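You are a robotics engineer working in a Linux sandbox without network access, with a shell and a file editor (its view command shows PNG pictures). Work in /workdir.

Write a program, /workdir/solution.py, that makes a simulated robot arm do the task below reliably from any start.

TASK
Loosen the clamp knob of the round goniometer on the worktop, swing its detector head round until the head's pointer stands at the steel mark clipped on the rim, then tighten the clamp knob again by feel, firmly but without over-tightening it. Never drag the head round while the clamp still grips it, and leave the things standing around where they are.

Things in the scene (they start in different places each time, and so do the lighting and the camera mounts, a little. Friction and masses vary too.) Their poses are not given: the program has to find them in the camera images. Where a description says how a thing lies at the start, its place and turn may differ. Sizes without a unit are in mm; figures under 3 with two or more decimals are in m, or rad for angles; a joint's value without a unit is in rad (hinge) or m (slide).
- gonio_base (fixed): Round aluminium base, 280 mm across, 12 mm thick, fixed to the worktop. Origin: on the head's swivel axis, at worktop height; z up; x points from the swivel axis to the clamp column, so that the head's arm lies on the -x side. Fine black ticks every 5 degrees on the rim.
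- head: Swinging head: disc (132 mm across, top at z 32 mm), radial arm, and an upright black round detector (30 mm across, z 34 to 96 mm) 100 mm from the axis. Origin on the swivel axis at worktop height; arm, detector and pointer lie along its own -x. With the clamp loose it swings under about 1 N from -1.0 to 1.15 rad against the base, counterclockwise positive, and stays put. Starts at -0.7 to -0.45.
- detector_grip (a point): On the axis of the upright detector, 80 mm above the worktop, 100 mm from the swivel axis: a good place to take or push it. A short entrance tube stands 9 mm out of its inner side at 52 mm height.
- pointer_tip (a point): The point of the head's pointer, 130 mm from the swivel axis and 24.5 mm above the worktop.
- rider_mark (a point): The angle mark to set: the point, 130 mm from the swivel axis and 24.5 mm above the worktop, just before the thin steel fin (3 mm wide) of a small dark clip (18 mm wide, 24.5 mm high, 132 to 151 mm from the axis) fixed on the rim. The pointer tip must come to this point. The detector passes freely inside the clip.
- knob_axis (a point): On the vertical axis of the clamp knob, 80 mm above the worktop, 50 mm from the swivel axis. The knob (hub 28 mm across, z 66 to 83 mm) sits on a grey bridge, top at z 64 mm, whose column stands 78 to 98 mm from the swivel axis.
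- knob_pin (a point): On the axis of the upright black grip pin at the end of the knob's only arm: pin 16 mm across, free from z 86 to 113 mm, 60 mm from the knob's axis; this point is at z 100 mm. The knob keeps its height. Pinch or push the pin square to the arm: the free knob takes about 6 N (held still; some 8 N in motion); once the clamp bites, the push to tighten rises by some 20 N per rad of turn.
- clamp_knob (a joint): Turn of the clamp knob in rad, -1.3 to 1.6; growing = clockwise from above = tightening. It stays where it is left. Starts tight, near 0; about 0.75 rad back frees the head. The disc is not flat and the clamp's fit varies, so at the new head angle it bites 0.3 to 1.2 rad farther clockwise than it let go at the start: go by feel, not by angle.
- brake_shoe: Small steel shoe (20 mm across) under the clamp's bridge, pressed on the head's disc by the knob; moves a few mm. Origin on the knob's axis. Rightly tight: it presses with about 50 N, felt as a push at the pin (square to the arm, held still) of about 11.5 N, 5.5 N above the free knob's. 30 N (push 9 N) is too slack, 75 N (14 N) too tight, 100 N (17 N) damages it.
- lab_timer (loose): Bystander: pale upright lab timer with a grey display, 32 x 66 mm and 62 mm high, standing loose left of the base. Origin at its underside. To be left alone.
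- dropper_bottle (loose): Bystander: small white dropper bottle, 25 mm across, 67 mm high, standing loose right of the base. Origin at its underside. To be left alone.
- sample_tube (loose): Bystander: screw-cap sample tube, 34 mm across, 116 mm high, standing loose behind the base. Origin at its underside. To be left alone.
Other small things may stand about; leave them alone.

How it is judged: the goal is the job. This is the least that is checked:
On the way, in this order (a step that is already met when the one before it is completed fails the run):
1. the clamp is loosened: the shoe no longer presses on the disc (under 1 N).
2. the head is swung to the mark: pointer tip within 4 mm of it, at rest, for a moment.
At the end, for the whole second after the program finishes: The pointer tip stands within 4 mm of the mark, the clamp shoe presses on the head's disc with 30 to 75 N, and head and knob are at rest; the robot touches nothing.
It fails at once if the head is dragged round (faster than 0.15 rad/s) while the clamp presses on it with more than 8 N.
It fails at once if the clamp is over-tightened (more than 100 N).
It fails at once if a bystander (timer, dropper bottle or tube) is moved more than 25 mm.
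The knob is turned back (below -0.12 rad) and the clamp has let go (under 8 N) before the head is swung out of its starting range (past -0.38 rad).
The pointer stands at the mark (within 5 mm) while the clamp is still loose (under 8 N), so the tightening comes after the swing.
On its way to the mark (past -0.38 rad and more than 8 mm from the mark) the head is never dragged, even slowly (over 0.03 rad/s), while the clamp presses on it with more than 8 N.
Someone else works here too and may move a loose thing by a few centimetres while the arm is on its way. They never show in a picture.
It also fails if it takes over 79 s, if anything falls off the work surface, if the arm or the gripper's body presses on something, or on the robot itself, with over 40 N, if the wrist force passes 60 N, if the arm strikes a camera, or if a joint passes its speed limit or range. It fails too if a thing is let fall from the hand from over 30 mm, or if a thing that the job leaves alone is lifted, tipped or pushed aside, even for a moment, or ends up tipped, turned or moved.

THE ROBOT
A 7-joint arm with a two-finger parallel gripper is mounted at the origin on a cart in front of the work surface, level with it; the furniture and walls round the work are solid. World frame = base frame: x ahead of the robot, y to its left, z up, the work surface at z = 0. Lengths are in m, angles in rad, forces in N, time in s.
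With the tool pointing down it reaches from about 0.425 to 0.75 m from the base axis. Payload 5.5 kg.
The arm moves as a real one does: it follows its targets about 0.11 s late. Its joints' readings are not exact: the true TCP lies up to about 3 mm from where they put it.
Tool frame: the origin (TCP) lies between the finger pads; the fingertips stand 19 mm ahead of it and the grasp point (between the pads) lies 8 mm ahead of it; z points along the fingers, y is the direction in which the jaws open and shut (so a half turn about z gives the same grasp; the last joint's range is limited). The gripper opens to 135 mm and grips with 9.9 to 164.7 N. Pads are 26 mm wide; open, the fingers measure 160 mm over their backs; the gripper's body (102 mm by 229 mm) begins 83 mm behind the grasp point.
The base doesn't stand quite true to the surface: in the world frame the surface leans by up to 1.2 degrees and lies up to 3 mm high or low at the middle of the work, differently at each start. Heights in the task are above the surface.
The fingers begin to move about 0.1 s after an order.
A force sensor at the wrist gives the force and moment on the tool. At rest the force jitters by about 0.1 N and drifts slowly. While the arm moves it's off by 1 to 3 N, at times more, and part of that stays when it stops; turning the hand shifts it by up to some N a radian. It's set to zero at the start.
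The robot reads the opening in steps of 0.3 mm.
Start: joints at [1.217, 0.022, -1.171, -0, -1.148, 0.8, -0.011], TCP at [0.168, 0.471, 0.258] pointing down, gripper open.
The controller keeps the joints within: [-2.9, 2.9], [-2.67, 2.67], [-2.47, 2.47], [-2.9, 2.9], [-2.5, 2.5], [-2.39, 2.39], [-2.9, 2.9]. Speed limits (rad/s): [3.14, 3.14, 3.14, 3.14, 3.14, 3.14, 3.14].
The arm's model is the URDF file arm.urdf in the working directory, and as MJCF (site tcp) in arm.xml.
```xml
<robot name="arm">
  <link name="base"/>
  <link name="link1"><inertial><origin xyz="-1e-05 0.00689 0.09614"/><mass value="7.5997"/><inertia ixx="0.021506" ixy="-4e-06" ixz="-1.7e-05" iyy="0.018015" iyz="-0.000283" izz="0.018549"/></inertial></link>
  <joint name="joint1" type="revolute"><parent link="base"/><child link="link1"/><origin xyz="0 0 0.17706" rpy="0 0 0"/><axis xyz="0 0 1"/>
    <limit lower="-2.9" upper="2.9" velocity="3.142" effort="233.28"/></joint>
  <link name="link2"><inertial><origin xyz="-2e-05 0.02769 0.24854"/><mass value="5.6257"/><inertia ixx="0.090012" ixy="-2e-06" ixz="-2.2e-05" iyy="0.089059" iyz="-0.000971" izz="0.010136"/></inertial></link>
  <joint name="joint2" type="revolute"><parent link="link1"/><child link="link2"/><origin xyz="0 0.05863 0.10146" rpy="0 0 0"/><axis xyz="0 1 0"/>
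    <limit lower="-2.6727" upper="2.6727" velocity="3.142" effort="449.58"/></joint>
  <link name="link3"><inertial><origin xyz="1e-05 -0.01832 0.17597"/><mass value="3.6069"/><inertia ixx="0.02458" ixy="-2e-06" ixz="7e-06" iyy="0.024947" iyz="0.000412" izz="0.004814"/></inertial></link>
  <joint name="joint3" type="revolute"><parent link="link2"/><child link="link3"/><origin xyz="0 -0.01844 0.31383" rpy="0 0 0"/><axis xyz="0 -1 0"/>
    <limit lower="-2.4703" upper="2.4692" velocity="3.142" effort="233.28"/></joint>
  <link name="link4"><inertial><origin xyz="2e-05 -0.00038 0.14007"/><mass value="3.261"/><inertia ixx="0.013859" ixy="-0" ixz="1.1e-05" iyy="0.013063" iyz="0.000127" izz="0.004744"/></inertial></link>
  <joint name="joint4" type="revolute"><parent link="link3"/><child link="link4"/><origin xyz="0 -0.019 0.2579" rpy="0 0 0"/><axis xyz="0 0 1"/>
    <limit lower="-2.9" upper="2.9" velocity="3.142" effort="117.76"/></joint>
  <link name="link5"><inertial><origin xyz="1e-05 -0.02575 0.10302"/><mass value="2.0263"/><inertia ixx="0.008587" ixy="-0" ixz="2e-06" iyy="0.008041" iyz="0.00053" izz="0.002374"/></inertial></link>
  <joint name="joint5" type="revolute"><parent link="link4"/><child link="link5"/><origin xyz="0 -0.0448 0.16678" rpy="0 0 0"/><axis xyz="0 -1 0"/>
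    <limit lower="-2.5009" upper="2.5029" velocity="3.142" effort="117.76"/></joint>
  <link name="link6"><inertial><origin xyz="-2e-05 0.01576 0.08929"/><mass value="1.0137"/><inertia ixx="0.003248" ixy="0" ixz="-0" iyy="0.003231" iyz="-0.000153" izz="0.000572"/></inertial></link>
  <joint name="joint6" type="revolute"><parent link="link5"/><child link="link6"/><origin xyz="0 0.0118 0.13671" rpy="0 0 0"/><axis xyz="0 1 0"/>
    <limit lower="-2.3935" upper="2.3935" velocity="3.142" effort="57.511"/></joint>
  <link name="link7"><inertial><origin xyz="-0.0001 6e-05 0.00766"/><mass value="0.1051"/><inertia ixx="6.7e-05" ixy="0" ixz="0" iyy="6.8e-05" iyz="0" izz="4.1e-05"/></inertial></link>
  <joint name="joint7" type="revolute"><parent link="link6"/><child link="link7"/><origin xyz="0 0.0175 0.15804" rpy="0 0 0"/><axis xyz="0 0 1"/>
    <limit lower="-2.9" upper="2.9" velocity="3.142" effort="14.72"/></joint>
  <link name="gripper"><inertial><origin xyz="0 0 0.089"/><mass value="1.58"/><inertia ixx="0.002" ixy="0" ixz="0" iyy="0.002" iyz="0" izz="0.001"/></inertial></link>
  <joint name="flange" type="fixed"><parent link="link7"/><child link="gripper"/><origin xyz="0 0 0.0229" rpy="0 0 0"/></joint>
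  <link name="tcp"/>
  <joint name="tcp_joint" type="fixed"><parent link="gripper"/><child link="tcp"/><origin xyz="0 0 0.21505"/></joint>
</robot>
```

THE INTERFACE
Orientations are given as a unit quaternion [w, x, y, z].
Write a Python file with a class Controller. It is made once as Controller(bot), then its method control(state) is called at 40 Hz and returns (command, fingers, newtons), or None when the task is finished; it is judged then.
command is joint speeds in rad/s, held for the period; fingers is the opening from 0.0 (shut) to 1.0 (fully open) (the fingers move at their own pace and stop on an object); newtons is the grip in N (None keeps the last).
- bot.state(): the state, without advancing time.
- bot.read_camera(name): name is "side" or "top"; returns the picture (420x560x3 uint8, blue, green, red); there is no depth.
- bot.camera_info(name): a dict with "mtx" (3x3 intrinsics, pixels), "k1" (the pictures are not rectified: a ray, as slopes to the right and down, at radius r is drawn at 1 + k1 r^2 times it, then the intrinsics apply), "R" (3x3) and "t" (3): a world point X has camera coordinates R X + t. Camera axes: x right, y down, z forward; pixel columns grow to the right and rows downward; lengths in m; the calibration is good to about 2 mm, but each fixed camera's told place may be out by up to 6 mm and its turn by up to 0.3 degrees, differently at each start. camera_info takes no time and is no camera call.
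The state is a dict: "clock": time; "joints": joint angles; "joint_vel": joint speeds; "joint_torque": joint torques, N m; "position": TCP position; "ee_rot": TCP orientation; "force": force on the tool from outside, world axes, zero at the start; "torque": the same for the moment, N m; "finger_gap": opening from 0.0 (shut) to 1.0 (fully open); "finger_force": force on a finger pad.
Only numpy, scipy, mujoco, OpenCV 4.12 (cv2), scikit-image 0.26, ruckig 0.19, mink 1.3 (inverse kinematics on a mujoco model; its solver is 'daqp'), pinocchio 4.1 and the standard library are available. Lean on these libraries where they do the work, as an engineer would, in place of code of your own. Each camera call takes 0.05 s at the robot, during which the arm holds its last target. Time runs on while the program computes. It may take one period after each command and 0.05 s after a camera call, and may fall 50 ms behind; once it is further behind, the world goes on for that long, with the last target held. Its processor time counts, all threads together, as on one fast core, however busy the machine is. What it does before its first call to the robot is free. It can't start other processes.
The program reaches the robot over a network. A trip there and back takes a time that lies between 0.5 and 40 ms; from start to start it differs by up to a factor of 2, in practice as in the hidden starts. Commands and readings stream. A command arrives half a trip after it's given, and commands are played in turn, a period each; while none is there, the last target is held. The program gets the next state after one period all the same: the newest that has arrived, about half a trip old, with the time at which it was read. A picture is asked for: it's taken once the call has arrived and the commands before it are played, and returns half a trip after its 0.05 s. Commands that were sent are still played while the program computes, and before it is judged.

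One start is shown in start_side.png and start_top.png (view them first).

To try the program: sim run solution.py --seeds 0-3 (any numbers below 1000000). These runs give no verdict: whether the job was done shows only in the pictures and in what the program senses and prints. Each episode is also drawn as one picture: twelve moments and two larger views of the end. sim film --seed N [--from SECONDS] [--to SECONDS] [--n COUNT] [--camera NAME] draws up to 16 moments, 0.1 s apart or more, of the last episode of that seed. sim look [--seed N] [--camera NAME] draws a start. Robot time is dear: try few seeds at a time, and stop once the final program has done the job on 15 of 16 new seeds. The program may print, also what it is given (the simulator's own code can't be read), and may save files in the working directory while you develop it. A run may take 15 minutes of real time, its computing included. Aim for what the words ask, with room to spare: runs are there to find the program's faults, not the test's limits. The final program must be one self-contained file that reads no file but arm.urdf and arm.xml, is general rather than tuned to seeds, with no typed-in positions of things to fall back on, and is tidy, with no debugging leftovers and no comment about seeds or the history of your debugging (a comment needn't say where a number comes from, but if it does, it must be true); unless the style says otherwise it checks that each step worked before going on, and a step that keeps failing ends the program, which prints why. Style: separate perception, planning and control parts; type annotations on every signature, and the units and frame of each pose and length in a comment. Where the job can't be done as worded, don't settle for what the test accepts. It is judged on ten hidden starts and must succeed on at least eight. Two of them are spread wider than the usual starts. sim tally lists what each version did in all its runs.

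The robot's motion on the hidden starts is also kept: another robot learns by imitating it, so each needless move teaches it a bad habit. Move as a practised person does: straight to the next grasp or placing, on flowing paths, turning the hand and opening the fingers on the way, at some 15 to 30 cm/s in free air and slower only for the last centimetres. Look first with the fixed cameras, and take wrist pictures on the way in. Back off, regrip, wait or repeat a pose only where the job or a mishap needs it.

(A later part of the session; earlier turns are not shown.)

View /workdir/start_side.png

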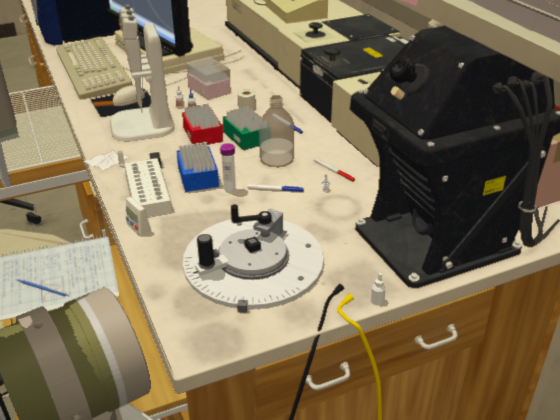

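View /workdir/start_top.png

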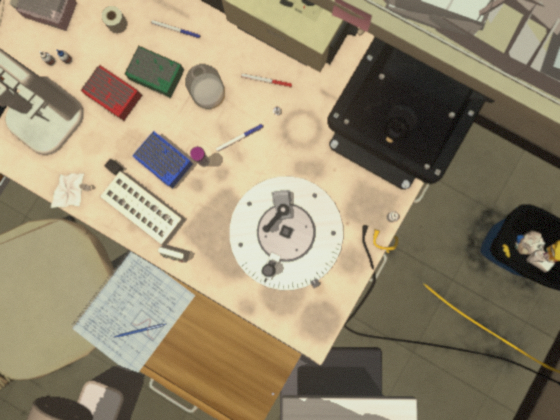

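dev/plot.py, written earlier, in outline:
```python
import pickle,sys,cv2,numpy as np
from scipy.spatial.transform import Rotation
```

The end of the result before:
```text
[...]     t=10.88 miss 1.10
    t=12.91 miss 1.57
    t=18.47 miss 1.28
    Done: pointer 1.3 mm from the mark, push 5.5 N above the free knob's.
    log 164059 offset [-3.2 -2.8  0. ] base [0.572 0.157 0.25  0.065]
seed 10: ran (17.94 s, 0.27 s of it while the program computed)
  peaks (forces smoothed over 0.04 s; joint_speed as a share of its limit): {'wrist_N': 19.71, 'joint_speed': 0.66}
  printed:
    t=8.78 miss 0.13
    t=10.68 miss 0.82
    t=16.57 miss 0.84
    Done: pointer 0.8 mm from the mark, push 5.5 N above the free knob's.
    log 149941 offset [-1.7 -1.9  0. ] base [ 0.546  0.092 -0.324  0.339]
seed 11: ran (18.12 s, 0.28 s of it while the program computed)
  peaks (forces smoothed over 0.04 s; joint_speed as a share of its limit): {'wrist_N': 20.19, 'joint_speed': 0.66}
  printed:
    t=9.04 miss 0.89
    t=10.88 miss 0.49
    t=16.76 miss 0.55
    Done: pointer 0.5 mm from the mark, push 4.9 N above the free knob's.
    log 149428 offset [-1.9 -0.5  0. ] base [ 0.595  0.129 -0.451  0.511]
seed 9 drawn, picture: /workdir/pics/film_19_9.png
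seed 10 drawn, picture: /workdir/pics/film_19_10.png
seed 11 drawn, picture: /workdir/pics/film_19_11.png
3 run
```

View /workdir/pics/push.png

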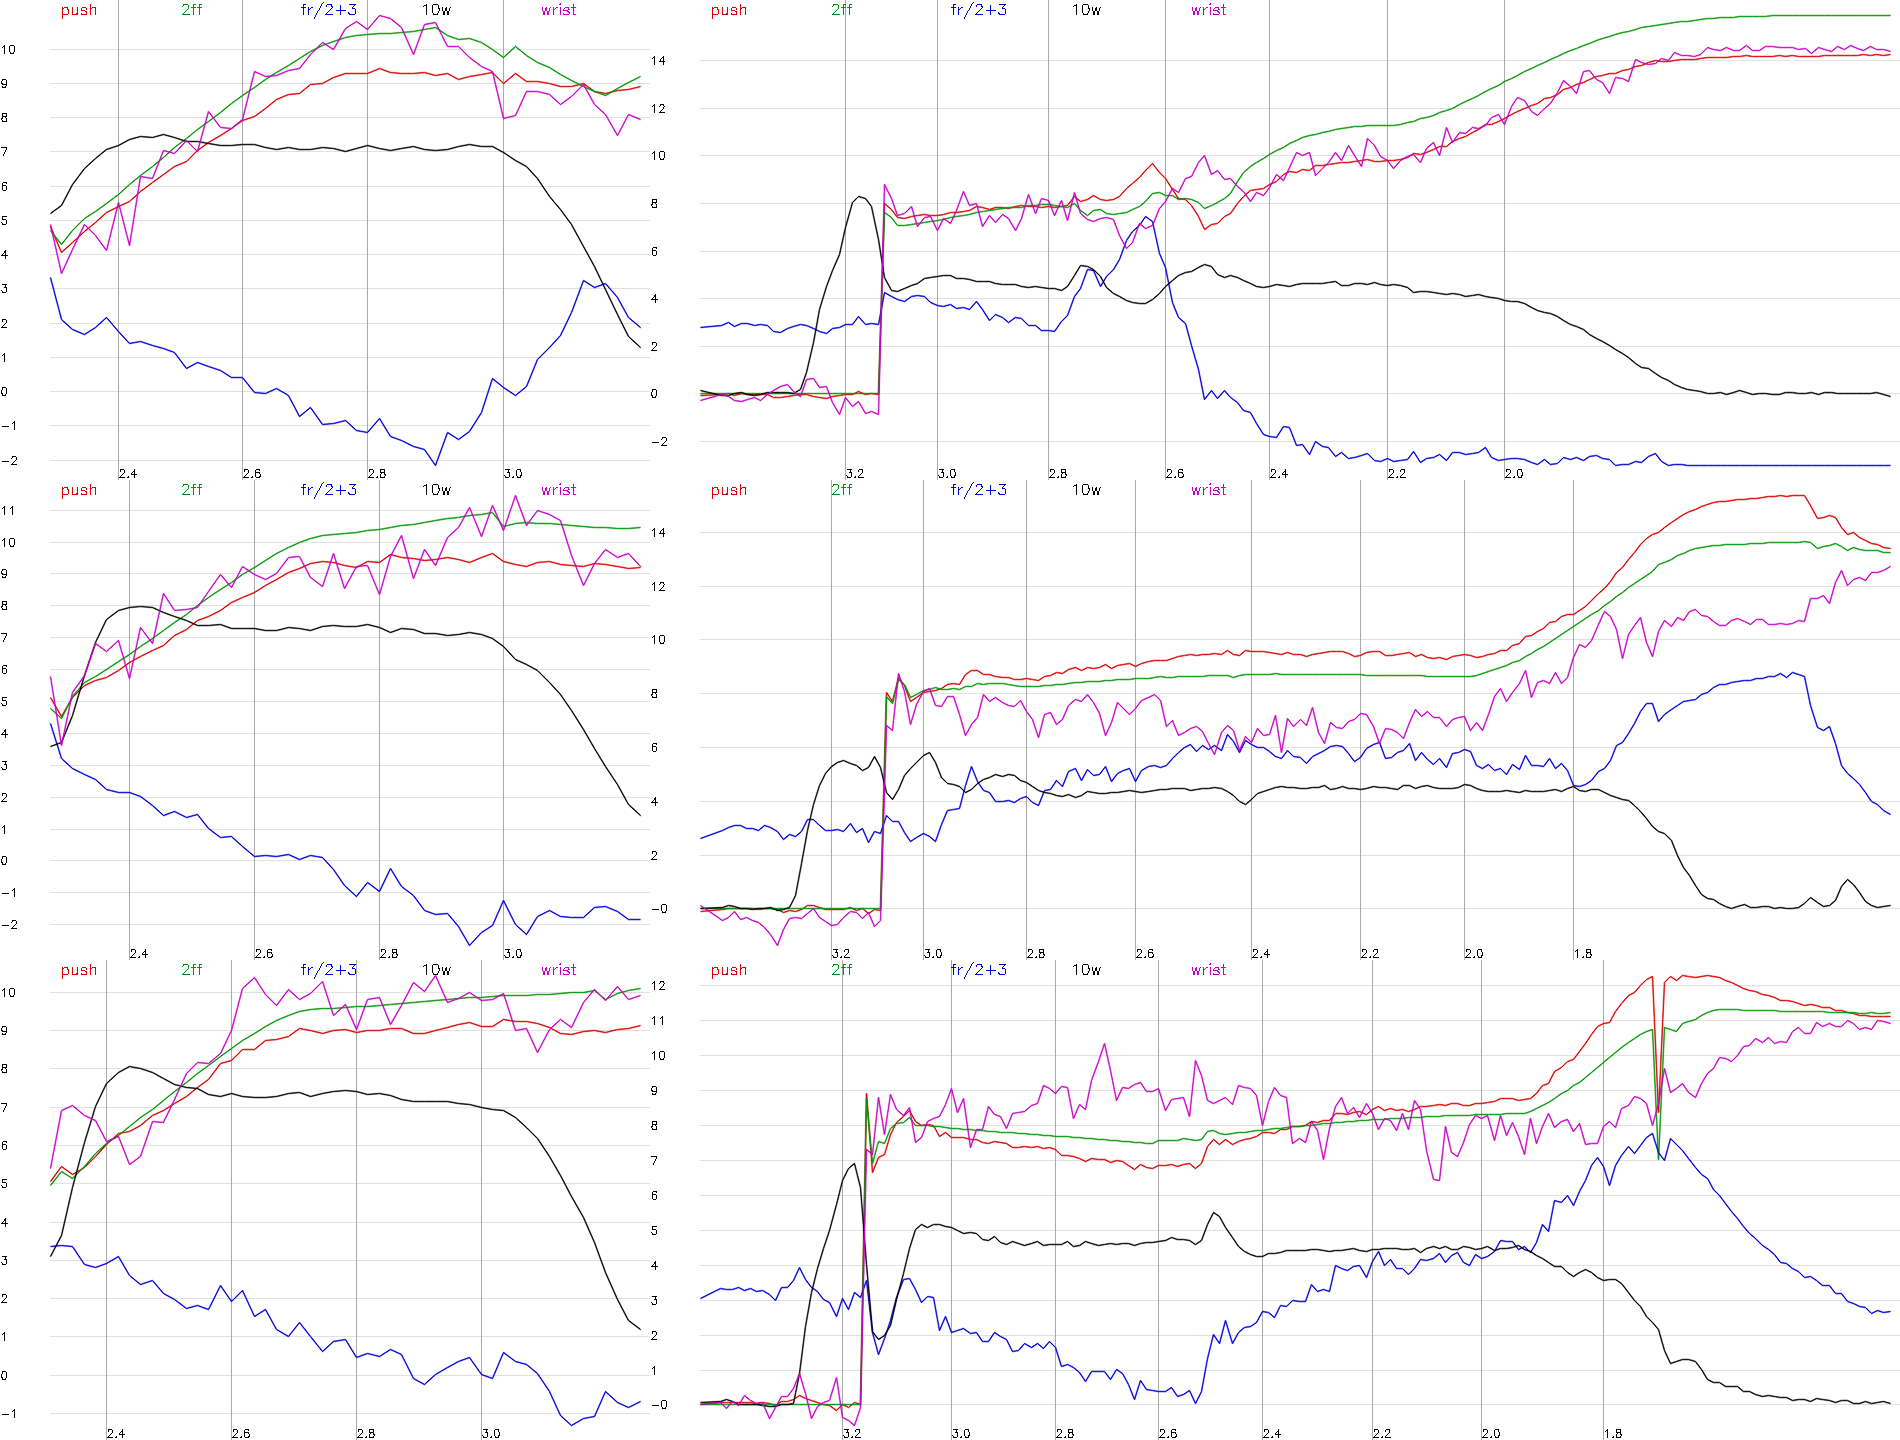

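```bash
cd /workdir; cat > dev/side.py <<'E'
import pickle,sys,numpy as np,cv2
sys.path.insert(0,"dev"); from plot import chart
from scipy.ndimage import uniform_filter1d as U
o=[]
for f in sys.argv[1:]:
    d=pickle.load(open(f"data/r{f}.pkl","rb")); sc=d["scene"]; s=-1
    ax=np.array([sc["x"]+.05*np.cos(sc["yaw"])+.1*sc["pitch"],sc["y"]+.05*np.sin(sc["yaw"])-.1*sc["roll"],0])+d["offset"]
    T=[x for x in d["T"] if x["sense"]==s and x["ff"]>1]; g=lambda k:np.array([x[k] for x in T]); t=g("clock"); out=g("outward"); fw=s*np.c_[-out[:,1],out[:,0],out[:,2]]
    w=g("w"); r=g("pos")-ax; M=(np.cross(r,w[:,:3])[:,2]+w[:,5])/.06
    fr=-(w[:,:3]*out).sum(1); n=-(w[:,:3]*fw).sum(1); xc=-(s*w[:,5]-.013*fr)/n
    o.append(chart(t,[U(M,3),2*g("ff"),fr/2,U(xc,5)*1e3,(.06-(r*out).sum(1))*1e3],["M","2ff","fr/2","xc","xgeo"],H=480))
cv2.imwrite("pics/push.png",np.vstack(o))
E
python3 dev/side.py 164059 149941 149428
```

View /workdir/pics/push.png

View /workdir/pics/film_19_11.png

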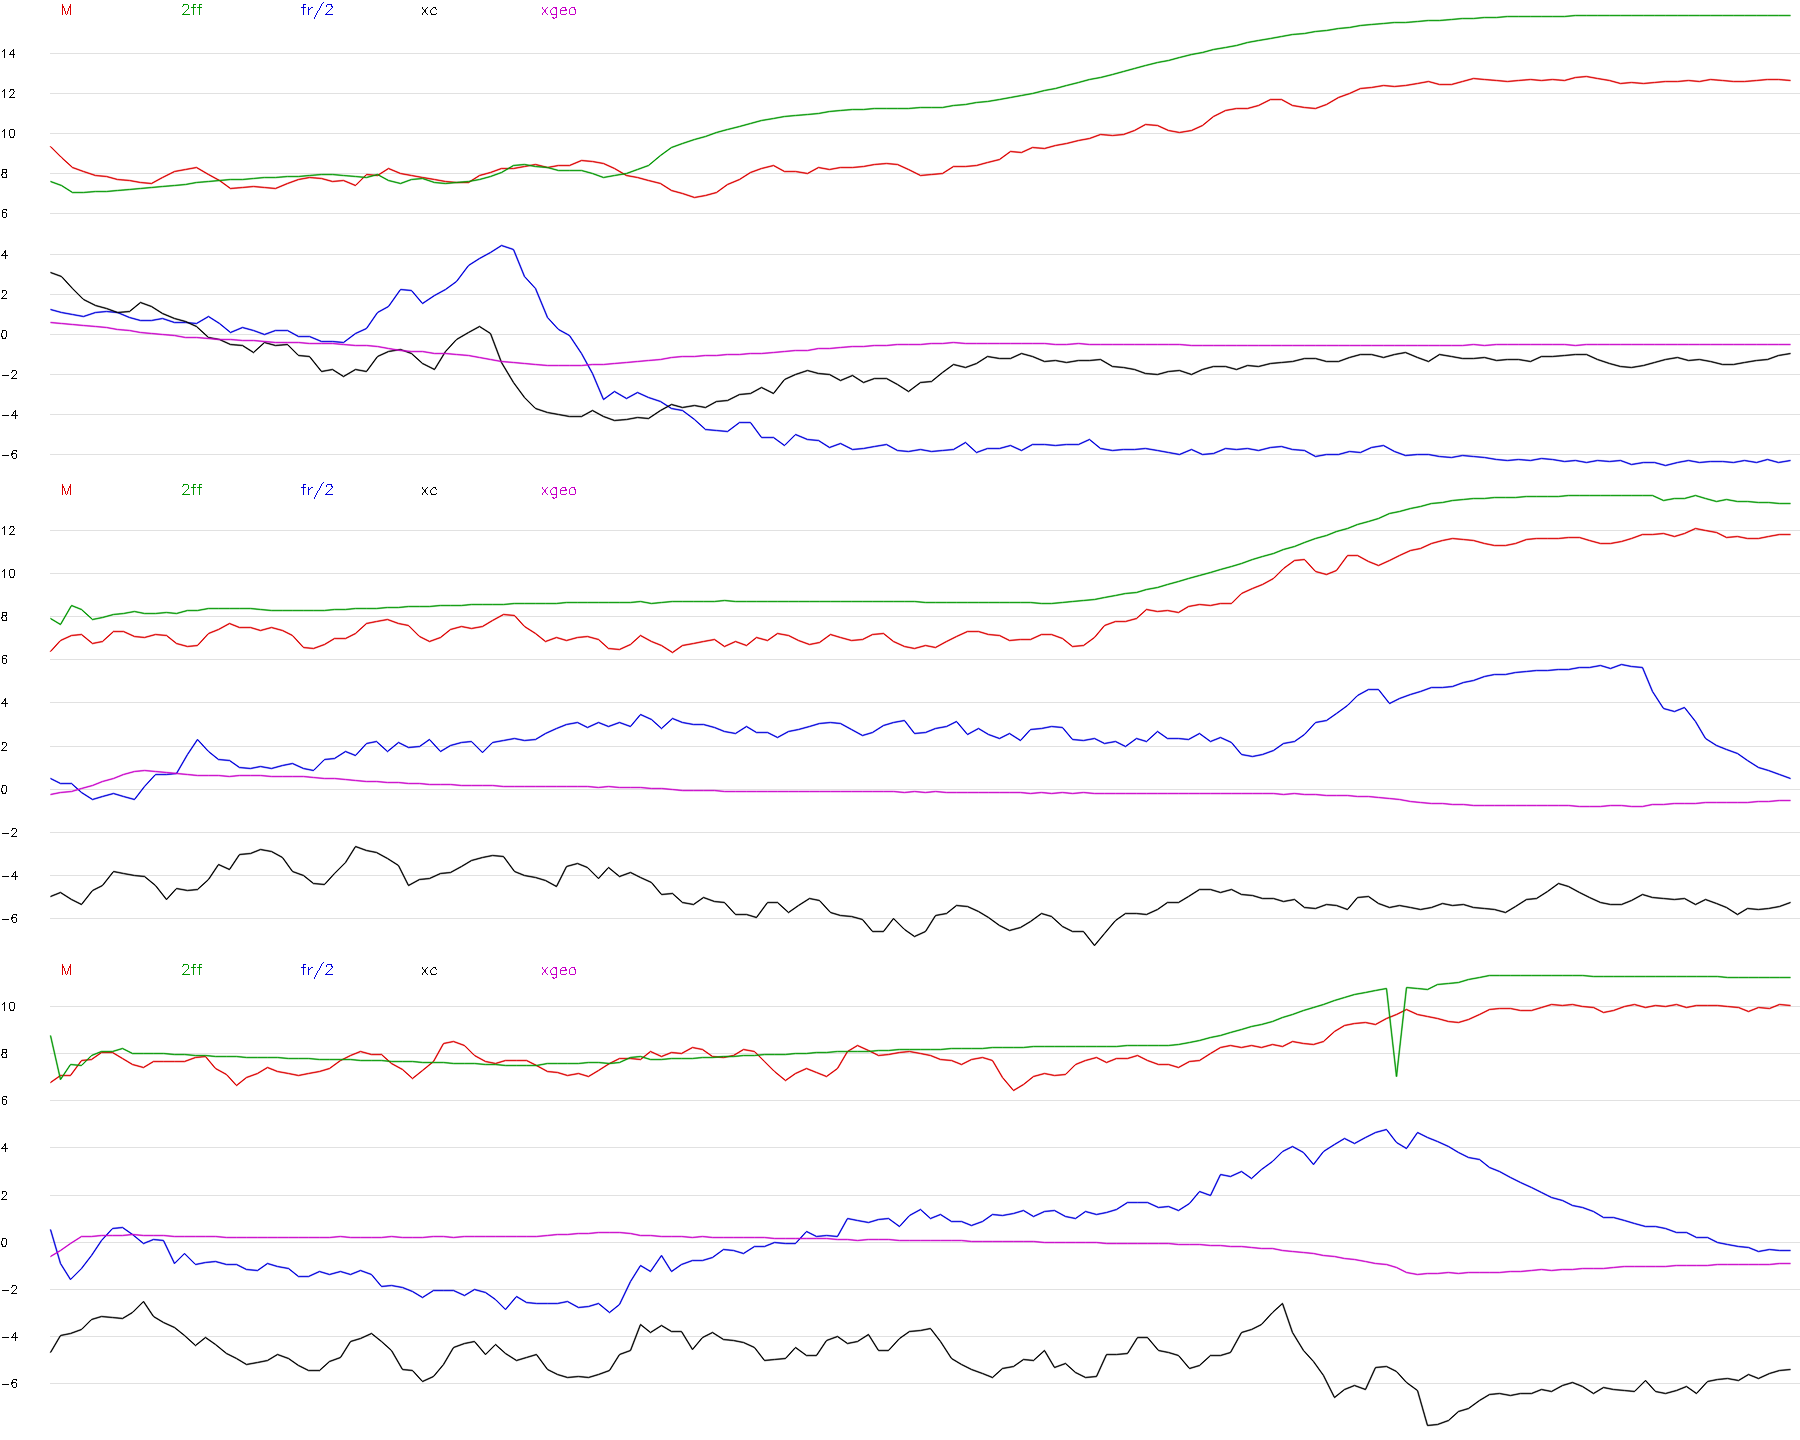

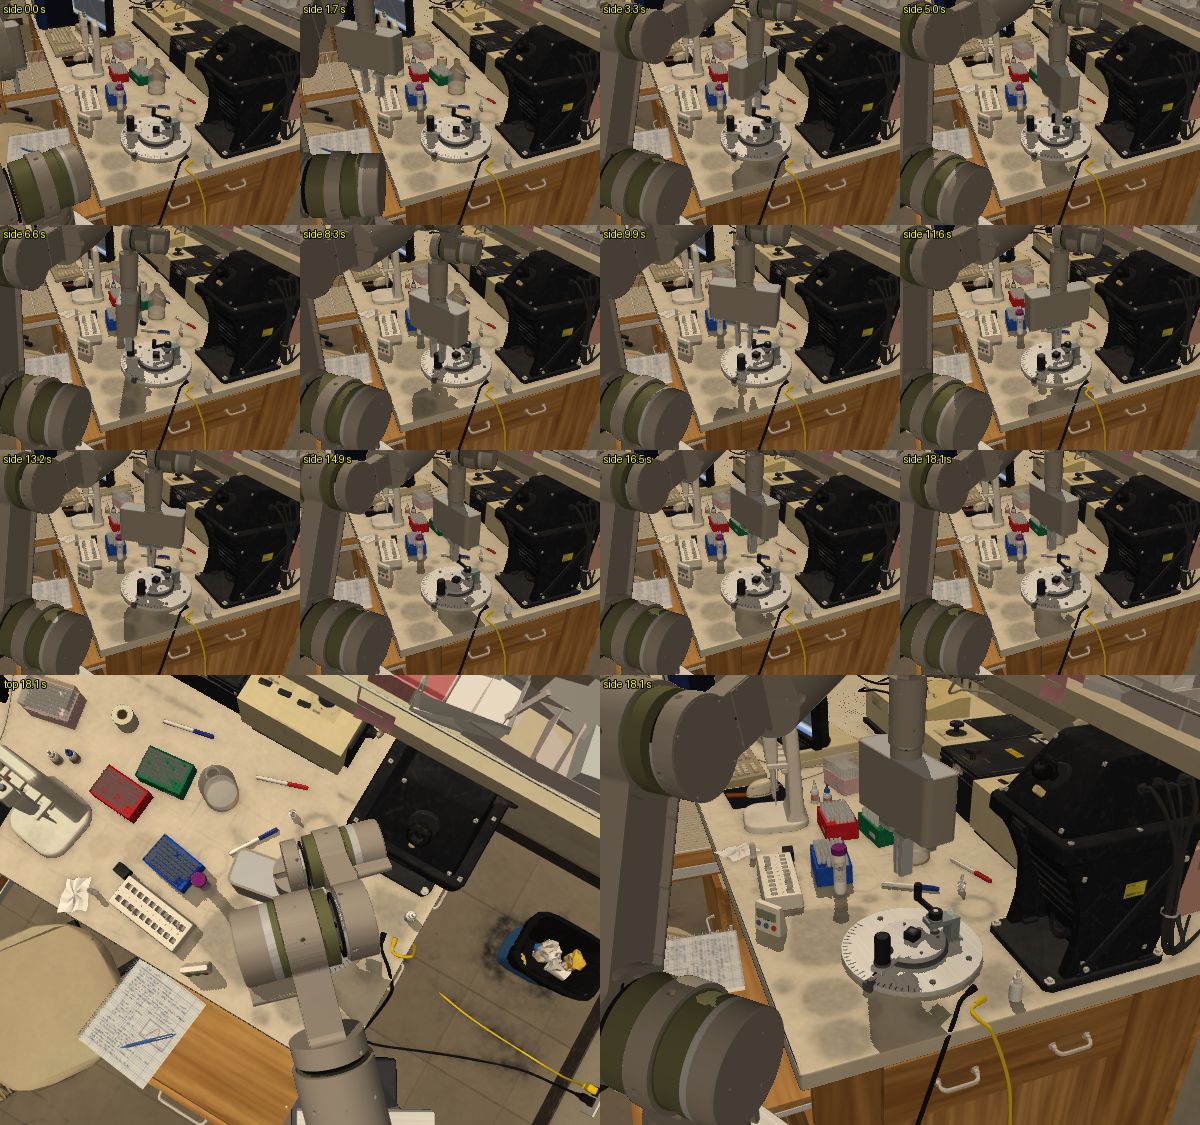

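```bash
cd /workdir; cat > dev/tq.py <<'E'
import pickle,sys,numpy as np
from scipy.spatial.transform import Rotation
np.set_printoptions(precision=3,suppress=True,linewidth=200)
for f in sys.argv[1:]:
    d=pickle.load(open(f"data/r{f}.pkl","rb")); T=[x for x in d["T"] if x["sense"]==1]; sc=d["scene"]
    x=T[30]; print(f,x["w"],x["outward"]); print(" first",(T[0]["bearing"]-sc["knob"])*60,[round(t["ff"],1) for t in T[:4]],"over",np.array([np.mean([t["overhang"] for t in T[i:i+10]])*1e3 for i in range(0,50,10)]),"off",d["offset"]*1e3)
    L=d["log"]; t=np.array([l["clock"] for l in L]); l=L[np.searchsorted(t,d["pics"][2][1])]; print(" at first look: meas-cmd",(l["position"]-l["cmd"])*1e3, "tan",(l["position"]-l["cmd"])@[-np.cos(l["jaw"]),-np.sin(l["jaw"]),0]*1e3)
E
python3 dev/tq.py 164432 164059 149941 149428
```

```text
Traceback (most recent call last):
  File "/workdir/dev/tq.py", line 6, in <module>
    x=T[30]; print(f,x["w"],x["outward"]); print(" first",(T[0]["bearing"]-sc["knob"])*60,[round(t["ff"],1) for t in T[:4]],"over",np.array([np.mean([t["overhang"] for t in T[i:i+10]])*1e3 for i in range(0,50,10)]),"off",d["offset"]*1e3)
                     ~^^^^^
KeyError: 'w'
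```

```bash
cd /workdir; python3 dev/tq.py 164059 149941 149428
```

```text
164059 [-7.935 11.402  5.297  2.793  2.028  0.16 ] [-0.998  0.061  0.   ]
 first 4.27576389836009 [2.4, 2.2, 2.4, 2.5] over [-0.064  1.898  3.997  4.951  3.129] off [-3.241 -2.842  0.   ]
 at first look: meas-cmd [ 0.817 -1.89   2.51 ] tan 2.049718556321374
149941 [ 0.59  11.498  0.167  3.235  0.118  0.183] [-0.798  0.602  0.   ]
 first 2.074446075929526 [2.4, 2.2, 2.6, 2.8] over [-3.524  0.142  0.552  0.55   1.755] off [-1.661 -1.869  0.   ]
 at first look: meas-cmd [ 0.177 -0.679  0.064] tan 0.6819984665261579
149428 [ 2.657  9.944 -6.599  2.368 -0.679  0.116] [-0.743  0.669  0.   ]
 first 1.9541655566823213 [2.5, 2.7, 2.6, 2.7] over [-0.388 -0.299  1.923  2.188  1.315] off [-1.903 -0.475  0.   ]
 at first look: meas-cmd [-0.158 -0.55  -0.014] tan 0.5398042227701982
```

```bash
cd /workdir; cat > dev/ident.py <<'E'
import pickle,sys,numpy as np,cv2
sys.path.insert(0,"dev"); from plot import chart
from scipy.ndimage import gaussian_filter1d as G
o=[]
for f in sys.argv[1:]:
    d=pickle.load(open(f"data/r{f}.pkl","rb")); L=d["log"]; A=lambda k:np.array([l[k] for l in L]); t=A("clock"); j=A("joints"); v=A("v")
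    tg=j[0]+np.vstack([np.zeros(7),np.cumsum(v,0)[:-1]*.025])
    for k in(0,1,2,4,5,6):
        w=G(np.gradient(j[:,k],t),1); a=G(np.gradient(w,t),1); m=(np.abs(w)>.012)&(t>1)
        e=np.interp(t-.13,t,tg[:,k])-j[:,k]; X=np.c_[w,a,np.sign(w),np.ones(len(t))]
        c=np.linalg.lstsq(X[m],e[m],rcond=None)[0]; print(f,k,(c*1e3).round(1),round((X@c-e)[m].std()*1e3,1))
        if f==sys.argv[1] and k<5: o.append(chart(t,[e*1e3,(w*40).clip(-15,15),(np.interp(t-.13,t,A("q")[:,k])-j[:,k])*1e3],["tgt-meas","40w","ref-meas"],H=350))
cv2.imwrite("pics/plot.png",np.vstack(o))
E
python3 dev/ident.py 164059 149941 149428
```

View /workdir/pics/plot.png

```text
164059 0 [-21.6  -1.1   4.4   2.1] 2.1
164059 1 [-7.7 -1.8  4.3 -1.4] 2.7
164059 2 [-19.3  -1.3   4.3   1.8] 3.6
164059 4 [-19.1  -0.1   4.5  -0. ] 1.5
164059 5 [-7.2  0.2  2.4  1. ] 2.8
164059 6 [-20.9  -1.5   3.2   0.4] 1.5
149941 0 [-23.6  -1.1   5.1   2.1] 2.1
149941 1 [ 0.8 -1.1  3.3  0.1] 2.8
149941 2 [-26.3  -0.8   4.6   2.1] 2.8
149941 4 [-9.7  0.3  3.  -0.6] 1.5
149941 5 [-18.9   0.2   4.5   2.1] 2.8
149941 6 [-20.7  -1.5   3.2   0.2] 1.7
149428 0 [-22.8  -1.1   4.4   1.9] 1.7
149428 1 [ 2.  -1.2  3.  -0.3] 2.4
149428 2 [-30.4  -0.8   5.4   2.5] 2.7
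149428 4 [-10.2   0.2   3.1  -0.3] 1.5
149428 5 [-17.6   0.1   4.1   2.1] 2.8
149428 6 [-20.6  -1.5   2.8   0.6] 1.5
```

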